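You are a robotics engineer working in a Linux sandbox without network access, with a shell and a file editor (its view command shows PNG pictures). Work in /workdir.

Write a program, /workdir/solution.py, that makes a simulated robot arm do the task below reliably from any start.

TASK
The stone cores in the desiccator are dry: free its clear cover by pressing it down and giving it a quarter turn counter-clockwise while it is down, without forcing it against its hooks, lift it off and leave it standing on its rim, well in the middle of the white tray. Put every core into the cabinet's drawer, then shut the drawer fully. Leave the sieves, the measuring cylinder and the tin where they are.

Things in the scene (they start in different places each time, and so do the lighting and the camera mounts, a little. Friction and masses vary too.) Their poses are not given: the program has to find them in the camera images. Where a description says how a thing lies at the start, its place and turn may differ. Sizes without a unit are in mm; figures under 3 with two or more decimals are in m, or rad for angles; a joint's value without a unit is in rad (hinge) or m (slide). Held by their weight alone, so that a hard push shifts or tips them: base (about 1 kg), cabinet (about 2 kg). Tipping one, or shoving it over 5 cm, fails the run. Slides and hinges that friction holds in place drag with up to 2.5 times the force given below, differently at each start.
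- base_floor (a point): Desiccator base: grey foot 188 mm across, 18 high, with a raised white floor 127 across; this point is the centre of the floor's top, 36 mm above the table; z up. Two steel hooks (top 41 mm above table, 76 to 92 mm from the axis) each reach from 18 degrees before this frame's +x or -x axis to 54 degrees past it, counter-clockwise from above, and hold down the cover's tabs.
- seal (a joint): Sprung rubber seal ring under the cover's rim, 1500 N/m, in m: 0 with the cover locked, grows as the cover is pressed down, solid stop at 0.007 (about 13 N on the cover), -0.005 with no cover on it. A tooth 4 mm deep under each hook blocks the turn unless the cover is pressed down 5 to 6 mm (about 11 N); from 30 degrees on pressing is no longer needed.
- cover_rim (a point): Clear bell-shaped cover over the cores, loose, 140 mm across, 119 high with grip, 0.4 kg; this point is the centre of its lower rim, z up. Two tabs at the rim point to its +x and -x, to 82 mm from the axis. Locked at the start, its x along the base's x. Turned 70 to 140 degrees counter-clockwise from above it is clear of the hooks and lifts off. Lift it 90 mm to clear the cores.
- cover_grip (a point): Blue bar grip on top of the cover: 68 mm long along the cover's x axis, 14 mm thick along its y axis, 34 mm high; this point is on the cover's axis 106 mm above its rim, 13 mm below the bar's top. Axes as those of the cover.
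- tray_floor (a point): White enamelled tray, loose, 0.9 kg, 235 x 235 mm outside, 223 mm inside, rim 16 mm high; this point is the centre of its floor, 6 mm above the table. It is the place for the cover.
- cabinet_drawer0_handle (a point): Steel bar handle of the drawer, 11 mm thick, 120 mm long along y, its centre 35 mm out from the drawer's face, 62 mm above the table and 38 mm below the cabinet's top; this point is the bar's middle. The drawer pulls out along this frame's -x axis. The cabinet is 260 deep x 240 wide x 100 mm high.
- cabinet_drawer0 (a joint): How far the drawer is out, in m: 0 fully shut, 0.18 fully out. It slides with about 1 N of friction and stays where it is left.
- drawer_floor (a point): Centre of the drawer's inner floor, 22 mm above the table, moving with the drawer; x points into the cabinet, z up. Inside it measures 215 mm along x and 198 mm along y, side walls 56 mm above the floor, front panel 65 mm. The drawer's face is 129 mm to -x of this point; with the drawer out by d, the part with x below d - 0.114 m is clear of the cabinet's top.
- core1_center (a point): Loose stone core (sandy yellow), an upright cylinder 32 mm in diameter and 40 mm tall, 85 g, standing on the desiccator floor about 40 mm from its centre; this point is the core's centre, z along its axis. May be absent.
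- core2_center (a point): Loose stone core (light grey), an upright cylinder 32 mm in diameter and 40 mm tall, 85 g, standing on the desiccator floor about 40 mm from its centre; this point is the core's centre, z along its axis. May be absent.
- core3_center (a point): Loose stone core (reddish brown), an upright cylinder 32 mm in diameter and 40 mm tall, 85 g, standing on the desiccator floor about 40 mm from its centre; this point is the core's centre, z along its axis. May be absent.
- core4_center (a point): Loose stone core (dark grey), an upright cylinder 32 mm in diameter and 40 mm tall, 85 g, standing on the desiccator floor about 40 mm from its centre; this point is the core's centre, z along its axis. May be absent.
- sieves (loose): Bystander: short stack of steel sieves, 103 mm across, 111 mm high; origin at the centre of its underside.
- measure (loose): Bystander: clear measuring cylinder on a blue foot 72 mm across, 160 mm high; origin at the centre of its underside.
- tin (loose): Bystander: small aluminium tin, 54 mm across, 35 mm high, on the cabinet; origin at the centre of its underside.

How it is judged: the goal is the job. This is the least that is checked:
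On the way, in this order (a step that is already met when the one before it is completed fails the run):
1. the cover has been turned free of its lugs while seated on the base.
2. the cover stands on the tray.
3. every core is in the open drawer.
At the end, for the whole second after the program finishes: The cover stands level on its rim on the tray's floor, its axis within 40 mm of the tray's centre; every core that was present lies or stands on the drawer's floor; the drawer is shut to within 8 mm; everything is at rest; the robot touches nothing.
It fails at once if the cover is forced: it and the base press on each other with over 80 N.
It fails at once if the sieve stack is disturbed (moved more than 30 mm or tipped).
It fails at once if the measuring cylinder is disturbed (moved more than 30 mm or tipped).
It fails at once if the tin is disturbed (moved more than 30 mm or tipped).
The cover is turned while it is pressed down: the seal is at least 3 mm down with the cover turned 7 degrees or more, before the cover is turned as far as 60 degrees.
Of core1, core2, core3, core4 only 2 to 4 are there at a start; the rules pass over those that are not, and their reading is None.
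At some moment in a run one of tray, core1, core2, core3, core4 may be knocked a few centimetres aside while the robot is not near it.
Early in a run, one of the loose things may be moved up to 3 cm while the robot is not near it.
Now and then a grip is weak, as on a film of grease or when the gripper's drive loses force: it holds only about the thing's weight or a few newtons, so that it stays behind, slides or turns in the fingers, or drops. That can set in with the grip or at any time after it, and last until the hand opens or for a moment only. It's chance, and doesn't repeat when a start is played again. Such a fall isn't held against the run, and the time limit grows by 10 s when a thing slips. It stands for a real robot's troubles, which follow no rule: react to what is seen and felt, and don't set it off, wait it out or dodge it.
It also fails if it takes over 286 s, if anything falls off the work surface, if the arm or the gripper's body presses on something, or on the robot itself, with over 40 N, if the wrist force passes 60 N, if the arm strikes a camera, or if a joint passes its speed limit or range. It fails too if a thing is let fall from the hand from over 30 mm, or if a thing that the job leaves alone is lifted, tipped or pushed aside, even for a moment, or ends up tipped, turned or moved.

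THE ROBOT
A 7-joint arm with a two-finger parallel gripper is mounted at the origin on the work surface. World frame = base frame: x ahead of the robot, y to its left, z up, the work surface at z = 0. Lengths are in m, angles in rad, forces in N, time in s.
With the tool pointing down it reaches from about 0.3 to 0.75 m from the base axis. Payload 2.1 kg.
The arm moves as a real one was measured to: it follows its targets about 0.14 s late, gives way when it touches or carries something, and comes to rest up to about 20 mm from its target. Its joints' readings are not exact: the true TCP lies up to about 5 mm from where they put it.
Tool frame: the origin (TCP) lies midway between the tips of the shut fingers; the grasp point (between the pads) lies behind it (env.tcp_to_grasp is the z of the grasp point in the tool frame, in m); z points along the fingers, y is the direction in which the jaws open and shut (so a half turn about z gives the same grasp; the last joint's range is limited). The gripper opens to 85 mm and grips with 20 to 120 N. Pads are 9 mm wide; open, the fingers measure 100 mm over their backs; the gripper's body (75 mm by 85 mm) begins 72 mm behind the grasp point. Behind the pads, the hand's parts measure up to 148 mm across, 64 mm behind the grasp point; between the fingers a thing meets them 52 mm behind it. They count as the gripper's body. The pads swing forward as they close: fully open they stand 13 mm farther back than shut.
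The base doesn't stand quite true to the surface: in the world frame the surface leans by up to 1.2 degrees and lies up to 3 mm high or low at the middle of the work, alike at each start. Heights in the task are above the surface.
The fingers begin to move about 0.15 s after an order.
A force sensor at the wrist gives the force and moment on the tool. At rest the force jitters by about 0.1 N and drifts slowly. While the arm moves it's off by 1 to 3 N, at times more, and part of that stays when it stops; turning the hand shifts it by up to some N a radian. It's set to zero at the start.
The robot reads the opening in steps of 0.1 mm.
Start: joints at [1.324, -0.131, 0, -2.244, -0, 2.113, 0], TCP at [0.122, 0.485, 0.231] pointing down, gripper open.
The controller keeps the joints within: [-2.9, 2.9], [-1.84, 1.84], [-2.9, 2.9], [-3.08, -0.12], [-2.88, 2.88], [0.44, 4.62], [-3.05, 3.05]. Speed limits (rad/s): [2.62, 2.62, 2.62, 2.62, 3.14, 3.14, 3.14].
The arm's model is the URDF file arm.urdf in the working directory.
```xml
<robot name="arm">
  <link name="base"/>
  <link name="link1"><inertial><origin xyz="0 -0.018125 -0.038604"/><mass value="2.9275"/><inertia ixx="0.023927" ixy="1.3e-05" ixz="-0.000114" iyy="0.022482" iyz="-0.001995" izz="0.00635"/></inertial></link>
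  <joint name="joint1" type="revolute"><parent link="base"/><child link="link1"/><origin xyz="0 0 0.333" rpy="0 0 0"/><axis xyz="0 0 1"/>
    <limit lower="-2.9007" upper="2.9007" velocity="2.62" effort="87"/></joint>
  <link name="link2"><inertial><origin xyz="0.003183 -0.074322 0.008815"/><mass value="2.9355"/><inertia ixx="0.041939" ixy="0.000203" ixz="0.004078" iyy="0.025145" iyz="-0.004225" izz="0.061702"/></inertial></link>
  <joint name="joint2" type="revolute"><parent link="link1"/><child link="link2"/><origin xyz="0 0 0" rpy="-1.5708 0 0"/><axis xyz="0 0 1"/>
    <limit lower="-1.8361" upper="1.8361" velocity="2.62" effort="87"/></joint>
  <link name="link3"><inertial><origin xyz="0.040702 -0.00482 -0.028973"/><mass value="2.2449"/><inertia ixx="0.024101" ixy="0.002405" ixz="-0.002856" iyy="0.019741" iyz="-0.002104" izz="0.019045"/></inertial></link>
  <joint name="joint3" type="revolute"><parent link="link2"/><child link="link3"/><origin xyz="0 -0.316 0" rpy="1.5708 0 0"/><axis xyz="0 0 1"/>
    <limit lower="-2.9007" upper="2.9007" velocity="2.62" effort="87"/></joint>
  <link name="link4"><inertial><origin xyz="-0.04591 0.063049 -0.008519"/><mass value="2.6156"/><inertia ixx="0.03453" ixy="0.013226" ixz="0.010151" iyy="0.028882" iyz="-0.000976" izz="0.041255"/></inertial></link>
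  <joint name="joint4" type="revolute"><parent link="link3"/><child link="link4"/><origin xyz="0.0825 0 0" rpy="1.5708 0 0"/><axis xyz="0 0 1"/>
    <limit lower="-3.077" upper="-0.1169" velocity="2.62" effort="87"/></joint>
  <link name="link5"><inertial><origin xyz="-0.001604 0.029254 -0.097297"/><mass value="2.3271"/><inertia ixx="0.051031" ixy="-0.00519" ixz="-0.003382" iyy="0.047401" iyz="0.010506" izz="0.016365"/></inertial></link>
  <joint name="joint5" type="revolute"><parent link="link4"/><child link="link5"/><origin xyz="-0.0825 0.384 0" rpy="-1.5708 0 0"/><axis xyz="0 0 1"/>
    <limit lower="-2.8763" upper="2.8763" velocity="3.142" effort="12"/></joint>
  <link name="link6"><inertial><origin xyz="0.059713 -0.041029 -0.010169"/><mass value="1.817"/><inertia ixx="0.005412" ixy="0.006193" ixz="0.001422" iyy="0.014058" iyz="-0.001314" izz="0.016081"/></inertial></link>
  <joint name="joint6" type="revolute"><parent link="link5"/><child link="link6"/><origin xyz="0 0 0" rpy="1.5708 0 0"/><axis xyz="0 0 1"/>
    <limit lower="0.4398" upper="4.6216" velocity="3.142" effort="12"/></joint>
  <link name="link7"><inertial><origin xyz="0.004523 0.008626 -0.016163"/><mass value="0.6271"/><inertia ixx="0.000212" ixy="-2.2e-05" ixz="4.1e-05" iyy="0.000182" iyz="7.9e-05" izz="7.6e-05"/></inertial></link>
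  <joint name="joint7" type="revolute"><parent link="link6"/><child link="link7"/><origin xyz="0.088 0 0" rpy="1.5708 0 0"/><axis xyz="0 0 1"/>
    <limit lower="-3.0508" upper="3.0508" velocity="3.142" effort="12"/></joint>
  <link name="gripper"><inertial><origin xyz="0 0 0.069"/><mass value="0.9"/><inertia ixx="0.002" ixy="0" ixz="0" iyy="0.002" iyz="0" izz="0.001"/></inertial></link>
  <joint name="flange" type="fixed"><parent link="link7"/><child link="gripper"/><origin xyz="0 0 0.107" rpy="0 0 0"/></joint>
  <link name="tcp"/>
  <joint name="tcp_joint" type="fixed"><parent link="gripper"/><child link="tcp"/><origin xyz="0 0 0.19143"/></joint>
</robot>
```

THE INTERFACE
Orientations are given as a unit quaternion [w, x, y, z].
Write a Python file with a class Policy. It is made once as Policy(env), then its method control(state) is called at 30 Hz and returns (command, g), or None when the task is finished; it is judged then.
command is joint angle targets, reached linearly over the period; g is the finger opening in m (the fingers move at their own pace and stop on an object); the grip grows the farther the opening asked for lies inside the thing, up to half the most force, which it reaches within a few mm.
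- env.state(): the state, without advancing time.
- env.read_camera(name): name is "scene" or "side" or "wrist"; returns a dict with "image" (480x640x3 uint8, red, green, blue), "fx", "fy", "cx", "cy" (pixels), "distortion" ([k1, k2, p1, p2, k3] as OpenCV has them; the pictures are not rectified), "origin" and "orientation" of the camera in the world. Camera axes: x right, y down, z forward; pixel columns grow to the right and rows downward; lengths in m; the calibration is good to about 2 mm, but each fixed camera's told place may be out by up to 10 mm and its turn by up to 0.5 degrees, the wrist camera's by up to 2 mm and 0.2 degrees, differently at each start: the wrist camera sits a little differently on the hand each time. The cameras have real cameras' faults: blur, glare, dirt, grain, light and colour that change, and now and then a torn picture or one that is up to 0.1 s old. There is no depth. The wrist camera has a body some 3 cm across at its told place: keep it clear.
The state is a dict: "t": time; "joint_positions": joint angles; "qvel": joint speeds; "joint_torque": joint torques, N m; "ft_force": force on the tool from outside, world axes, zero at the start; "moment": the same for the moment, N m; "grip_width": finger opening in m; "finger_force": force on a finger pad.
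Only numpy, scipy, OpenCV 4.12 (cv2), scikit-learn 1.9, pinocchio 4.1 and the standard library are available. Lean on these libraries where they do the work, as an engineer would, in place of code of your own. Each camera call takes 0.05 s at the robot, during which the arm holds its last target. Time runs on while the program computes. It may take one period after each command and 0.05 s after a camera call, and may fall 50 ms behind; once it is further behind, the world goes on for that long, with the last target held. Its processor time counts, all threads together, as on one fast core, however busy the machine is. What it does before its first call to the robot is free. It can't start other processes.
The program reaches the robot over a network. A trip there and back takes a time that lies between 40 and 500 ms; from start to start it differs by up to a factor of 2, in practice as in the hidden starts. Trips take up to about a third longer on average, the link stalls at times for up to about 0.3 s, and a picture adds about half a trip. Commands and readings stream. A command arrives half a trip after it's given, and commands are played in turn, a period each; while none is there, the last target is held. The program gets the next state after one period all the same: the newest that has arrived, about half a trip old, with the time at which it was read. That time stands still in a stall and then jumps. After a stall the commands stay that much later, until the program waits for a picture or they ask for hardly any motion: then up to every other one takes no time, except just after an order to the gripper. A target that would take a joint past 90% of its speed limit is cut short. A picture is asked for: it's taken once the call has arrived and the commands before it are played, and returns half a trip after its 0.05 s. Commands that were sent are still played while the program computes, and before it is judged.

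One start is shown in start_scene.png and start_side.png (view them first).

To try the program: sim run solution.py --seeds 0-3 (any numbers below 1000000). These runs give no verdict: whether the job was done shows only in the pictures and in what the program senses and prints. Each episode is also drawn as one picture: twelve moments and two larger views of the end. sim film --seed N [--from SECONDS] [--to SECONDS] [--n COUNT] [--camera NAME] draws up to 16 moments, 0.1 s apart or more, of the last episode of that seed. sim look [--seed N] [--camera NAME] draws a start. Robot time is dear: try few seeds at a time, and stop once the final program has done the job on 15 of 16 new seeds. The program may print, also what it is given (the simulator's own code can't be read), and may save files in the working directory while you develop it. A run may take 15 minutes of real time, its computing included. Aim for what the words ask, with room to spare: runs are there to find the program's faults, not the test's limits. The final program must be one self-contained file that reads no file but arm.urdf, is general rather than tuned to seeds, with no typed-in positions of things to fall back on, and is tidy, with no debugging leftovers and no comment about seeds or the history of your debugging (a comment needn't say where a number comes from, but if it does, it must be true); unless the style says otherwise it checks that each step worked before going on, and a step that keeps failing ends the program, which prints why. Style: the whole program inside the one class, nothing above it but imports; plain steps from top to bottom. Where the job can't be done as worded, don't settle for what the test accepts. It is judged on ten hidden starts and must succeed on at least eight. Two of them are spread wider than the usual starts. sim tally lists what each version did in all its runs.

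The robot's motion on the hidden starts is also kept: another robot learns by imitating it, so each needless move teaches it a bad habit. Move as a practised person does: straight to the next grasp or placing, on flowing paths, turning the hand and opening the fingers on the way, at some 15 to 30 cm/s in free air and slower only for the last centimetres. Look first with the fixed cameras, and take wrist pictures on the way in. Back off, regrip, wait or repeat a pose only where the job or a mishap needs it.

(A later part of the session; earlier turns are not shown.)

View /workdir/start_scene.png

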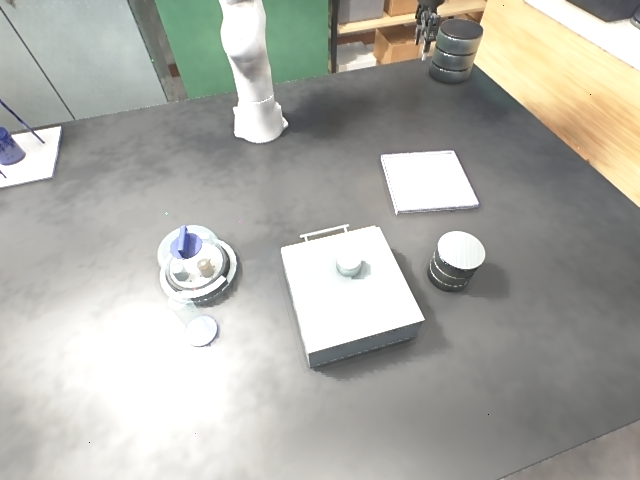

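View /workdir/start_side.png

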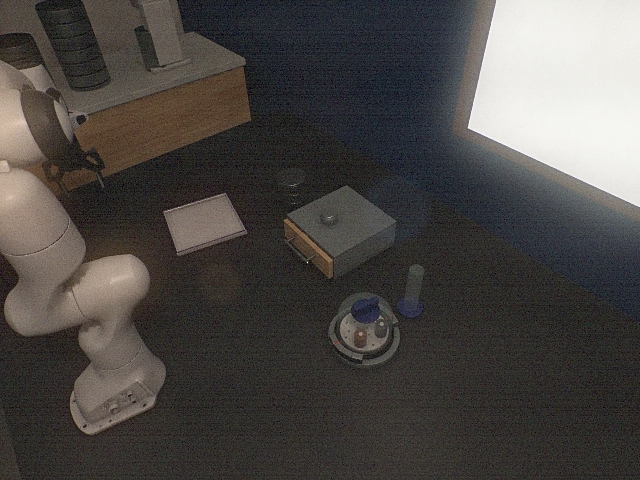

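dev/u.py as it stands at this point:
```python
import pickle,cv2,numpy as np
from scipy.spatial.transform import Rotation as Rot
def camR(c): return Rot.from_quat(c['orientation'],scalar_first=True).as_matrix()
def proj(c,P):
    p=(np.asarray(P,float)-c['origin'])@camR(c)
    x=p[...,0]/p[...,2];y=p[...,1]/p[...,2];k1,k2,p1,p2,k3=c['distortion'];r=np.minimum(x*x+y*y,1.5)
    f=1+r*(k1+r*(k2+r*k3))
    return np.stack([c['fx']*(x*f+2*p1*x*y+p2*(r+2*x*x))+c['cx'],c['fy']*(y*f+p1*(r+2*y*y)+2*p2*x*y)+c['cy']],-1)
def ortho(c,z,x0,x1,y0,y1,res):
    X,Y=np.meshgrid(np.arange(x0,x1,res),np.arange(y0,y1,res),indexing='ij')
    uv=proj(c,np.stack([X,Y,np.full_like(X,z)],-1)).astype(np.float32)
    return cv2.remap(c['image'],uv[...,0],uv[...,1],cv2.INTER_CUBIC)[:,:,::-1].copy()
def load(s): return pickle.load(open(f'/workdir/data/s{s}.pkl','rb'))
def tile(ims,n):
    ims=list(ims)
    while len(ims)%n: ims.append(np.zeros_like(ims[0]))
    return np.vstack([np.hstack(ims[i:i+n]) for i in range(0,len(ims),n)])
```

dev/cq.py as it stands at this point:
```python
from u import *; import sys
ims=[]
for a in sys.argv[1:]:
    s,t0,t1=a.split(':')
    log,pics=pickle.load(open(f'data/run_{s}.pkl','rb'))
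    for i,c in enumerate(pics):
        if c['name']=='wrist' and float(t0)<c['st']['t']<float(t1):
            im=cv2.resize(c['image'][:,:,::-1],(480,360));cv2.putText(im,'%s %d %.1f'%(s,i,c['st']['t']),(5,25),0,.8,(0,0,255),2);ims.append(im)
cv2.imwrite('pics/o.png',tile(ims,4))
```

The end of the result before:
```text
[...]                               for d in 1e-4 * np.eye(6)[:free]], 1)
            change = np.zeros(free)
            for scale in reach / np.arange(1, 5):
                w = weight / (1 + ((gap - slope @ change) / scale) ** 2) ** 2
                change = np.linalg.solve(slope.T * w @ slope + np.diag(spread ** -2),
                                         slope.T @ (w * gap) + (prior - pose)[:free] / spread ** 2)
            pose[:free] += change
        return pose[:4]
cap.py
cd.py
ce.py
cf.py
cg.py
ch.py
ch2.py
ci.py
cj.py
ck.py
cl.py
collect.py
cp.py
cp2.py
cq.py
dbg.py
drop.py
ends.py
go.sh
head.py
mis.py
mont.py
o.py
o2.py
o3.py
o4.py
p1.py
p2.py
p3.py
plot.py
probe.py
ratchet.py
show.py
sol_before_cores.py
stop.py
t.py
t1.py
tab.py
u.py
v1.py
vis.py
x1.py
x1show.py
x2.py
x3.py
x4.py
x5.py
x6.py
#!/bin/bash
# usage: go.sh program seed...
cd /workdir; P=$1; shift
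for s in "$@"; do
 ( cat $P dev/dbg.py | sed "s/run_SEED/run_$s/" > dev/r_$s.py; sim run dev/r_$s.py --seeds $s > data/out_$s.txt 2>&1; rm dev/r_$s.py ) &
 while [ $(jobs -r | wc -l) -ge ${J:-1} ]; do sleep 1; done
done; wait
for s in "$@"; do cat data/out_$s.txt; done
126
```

```bash
cd /workdir; cat data/fin_122.txt; cat dev/ends.py; sim film --seed 122 --from 33 --to 56.4 --n 16 --camera scene; for s in $(seq 108 123); do grep -h -E "^seed|peaks|    " data/fin_$s.txt | tr '\n' ' ' | cut -c1-330; echo; done; python - <<'E'
import glob,cv2
f=max(glob.glob('pics/film_*_116.png'),key=lambda p:int(p.split('_')[1]));print(f,cv2.imread(f).shape)
E
```

```text
seed 122: ran (56.43 s, 0.82 s of it while the program computed)
  peaks (forces smoothed over 0.04 s; joint_speed as a share of its limit): {'wrist_N': 22.43, 'joint_speed': 0.55}
  printed:
    Something is in the way in the drawer; choosing another place.
    Done: the cover is on the tray and 3 cores are in the shut drawer.
seed 122 drawn, picture: /workdir/pics/film_146_122.png
1 run
import sys,glob,cv2,numpy as np
from u import tile
ims=[]
for s in sys.argv[1:]:
    f=max(glob.glob(f'pics/film_*_{s}.png'),key=lambda p:int(p.split('_')[1]));im=cv2.imread(f)
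    a=np.hstack([cv2.resize(im[450:675,600:900],(480,360),interpolation=cv2.INTER_CUBIC),cv2.resize(im[675:,600:],(480,360),interpolation=cv2.INTER_AREA)])
    cv2.putText(a,s,(5,60),0,1,(0,0,255),2);ims.append(a)
cv2.imwrite('pics/o2.png',tile(ims,2))
picture: /workdir/pics/part_4_122.png
seed 108: ran (48.37 s, 0.43 s of it while the program computed)   peaks (forces smoothed over 0.04 s; joint_speed as a share of its limit): {'wrist_N': 17.34, 'joint_speed': 0.52}     Done: the cover is on the tray and 3 cores are in the shut drawer. seed 108 drawn, picture: /workdir/pics/film_132_108.png 

seed 109: ran (47.86 s, 0.53 s of it while the program computed)   peaks (forces smoothed over 0.04 s; joint_speed as a share of its limit): {'wrist_N': 22.01, 'joint_speed': 0.51}     Done: the cover is on the tray and 2 cores are in the shut drawer. seed 109 drawn, picture: /workdir/pics/film_133_109.png 

seed 110: ran (43.65 s, 0.71 s of it while the program computed)   peaks (forces smoothed over 0.04 s; joint_speed as a share of its limit): {'wrist_N': 14.5, 'joint_speed': 0.51}     Done: the cover is on the tray and 2 cores are in the shut drawer. seed 110 drawn, picture: /workdir/pics/film_134_110.png 

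seed 111: ran (44.47 s, 0.62 s of it while the program computed)   peaks (forces smoothed over 0.04 s; joint_speed as a share of its limit): {'wrist_N': 19.03, 'joint_speed': 0.54}     Done: the cover is on the tray and 2 cores are in the shut drawer. seed 111 drawn, picture: /workdir/pics/film_135_111.png 

seed 112: ran (60.02 s, 0.1 s of it while the program computed)   peaks (forces smoothed over 0.04 s; joint_speed as a share of its limit): {'wrist_N': 17.65, 'joint_speed': 0.51}     Done: the cover is on the tray and 4 cores are in the shut drawer. seed 112 drawn, picture: /workdir/pics/film_136_112.png 

seed 113: ran (50.42 s, 0.51 s of it while the program computed)   peaks (forces smoothed over 0.04 s; joint_speed as a share of its limit): {'wrist_N': 17.26, 'joint_speed': 0.78}     Done: the cover is on the tray and 3 cores are in the shut drawer. seed 113 drawn, picture: /workdir/pics/film_137_113.png 

seed 114: ran (44.62 s, 0.51 s of it while the program computed)   peaks (forces smoothed over 0.04 s; joint_speed as a share of its limit): {'wrist_N': 20.19, 'joint_speed': 0.51}     Done: the cover is on the tray and 2 cores are in the shut drawer. seed 114 drawn, picture: /workdir/pics/film_138_114.png 

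seed 115: ran (54.03 s, 0.85 s of it while the program computed)   peaks (forces smoothed over 0.04 s; joint_speed as a share of its limit): {'wrist_N': 17.99, 'joint_speed': 0.62}     Done: the cover is on the tray and 3 cores are in the shut drawer. seed 115 drawn, picture: /workdir/pics/film_139_115.png 

seed 116: ran (43.94 s, 0.64 s of it while the program computed)   peaks (forces smoothed over 0.04 s; joint_speed as a share of its limit): {'wrist_N': 14.78, 'joint_speed': 0.51}     Done: the cover is on the tray and 2 cores are in the shut drawer. seed 116 drawn, picture: /workdir/pics/film_140_116.png 

seed 117: ran (41.83 s, 0.59 s of it while the program computed)   peaks (forces smoothed over 0.04 s; joint_speed as a share of its limit): {'wrist_N': 17.93, 'joint_speed': 0.64}     Done: the cover is on the tray and 2 cores are in the shut drawer. seed 117 drawn, picture: /workdir/pics/film_141_117.png 

seed 118: ran (2.24 s, 0.28 s of it while the program computed)   peaks (forces smoothed over 0.04 s; joint_speed as a share of its limit): {'wrist_N': 0.05, 'joint_speed': 0.0}     Stopped: the fixed cameras do not show the desiccator, the tray and the cabinet 

seed 119: ran (41.76 s, 0.52 s of it while the program computed)   peaks (forces smoothed over 0.04 s; joint_speed as a share of its limit): {'wrist_N': 23.27, 'joint_speed': 0.53}     Done: the cover is on the tray and 2 cores are in the shut drawer. seed 119 drawn, picture: /workdir/pics/film_143_119.png 

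seed 120: ran (41.22 s, 0.59 s of it while the program computed)   peaks (forces smoothed over 0.04 s; joint_speed as a share of its limit): {'wrist_N': 16.45, 'joint_speed': 0.73}     Done: the cover is on the tray and 2 cores are in the shut drawer. seed 120 drawn, picture: /workdir/pics/film_144_120.png 

seed 121: ran (52.23 s, 0.6 s of it while the program computed)   peaks (forces smoothed over 0.04 s; joint_speed as a share of its limit): {'wrist_N': 16.37, 'joint_speed': 0.63}     Done: the cover is on the tray and 3 cores are in the shut drawer. seed 121 drawn, picture: /workdir/pics/film_145_121.png 

seed 122: ran (56.43 s, 0.82 s of it while the program computed)   peaks (forces smoothed over 0.04 s; joint_speed as a share of its limit): {'wrist_N': 22.43, 'joint_speed': 0.55}     Something is in the way in the drawer; choosing another place.     Done: the cover is on the tray and 3 cores are in the shut drawer. seed 122 dr

seed 123: ran (42.34 s, 0.52 s of it while the program computed)   peaks (forces smoothed over 0.04 s; joint_speed as a share of its limit): {'wrist_N': 17.38, 'joint_speed': 0.51}     Done: the cover is on the tray and 2 cores are in the shut drawer. seed 123 drawn, picture: /workdir/pics/film_147_123.png 

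pics/film_140_116.png (1125, 1200, 3)
```

View /workdir/pics/part_4_122.png

```bash
cd /workdir; python - <<'E'
import glob,cv2,numpy as np,sys
sys.path.insert(0,'dev')
from u import tile
ims=[]
for s in [s for s in range(108,124) if s!=118]:
    f=max(glob.glob(f'pics/film_*_{s}.png'),key=lambda p:int(p.split('_')[1]));im=cv2.imread(f)
    a=cv2.resize(im[675+150:675+370,600+230:600+500],(405,330),interpolation=cv2.INTER_CUBIC)
    cv2.putText(a,str(s),(5,30),0,1,(0,0,255),2);ims.append(a)
cv2.imwrite('pics/o.png',tile(ims,4))
E
```

View /workdir/pics/o.png

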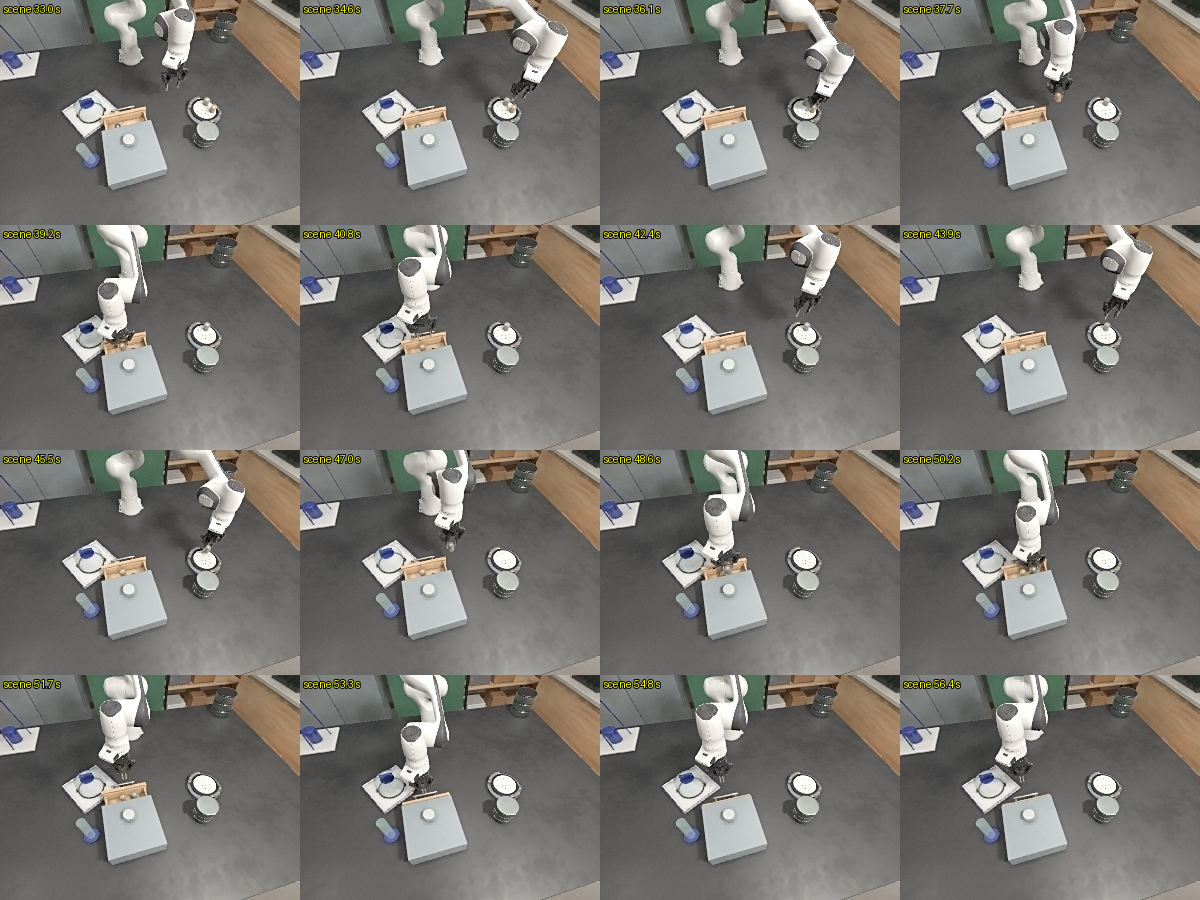

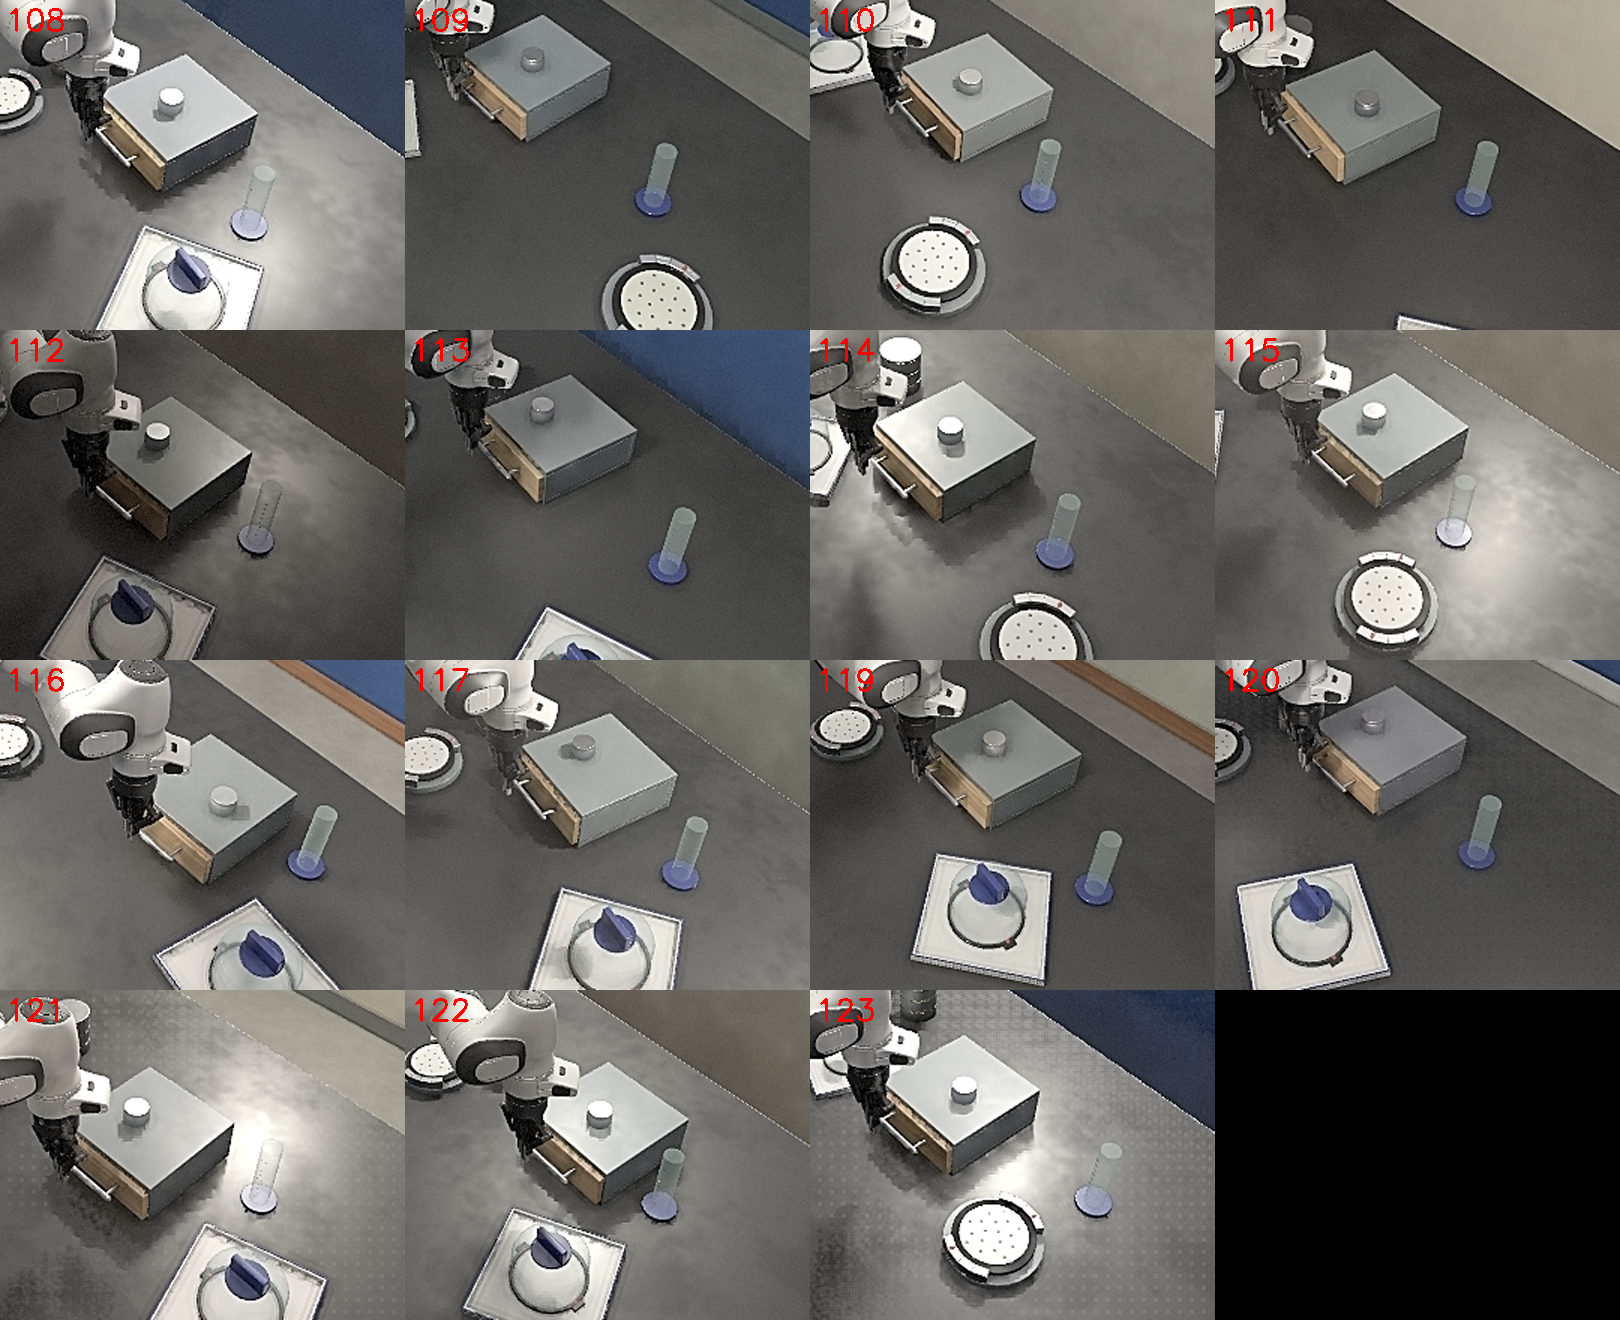

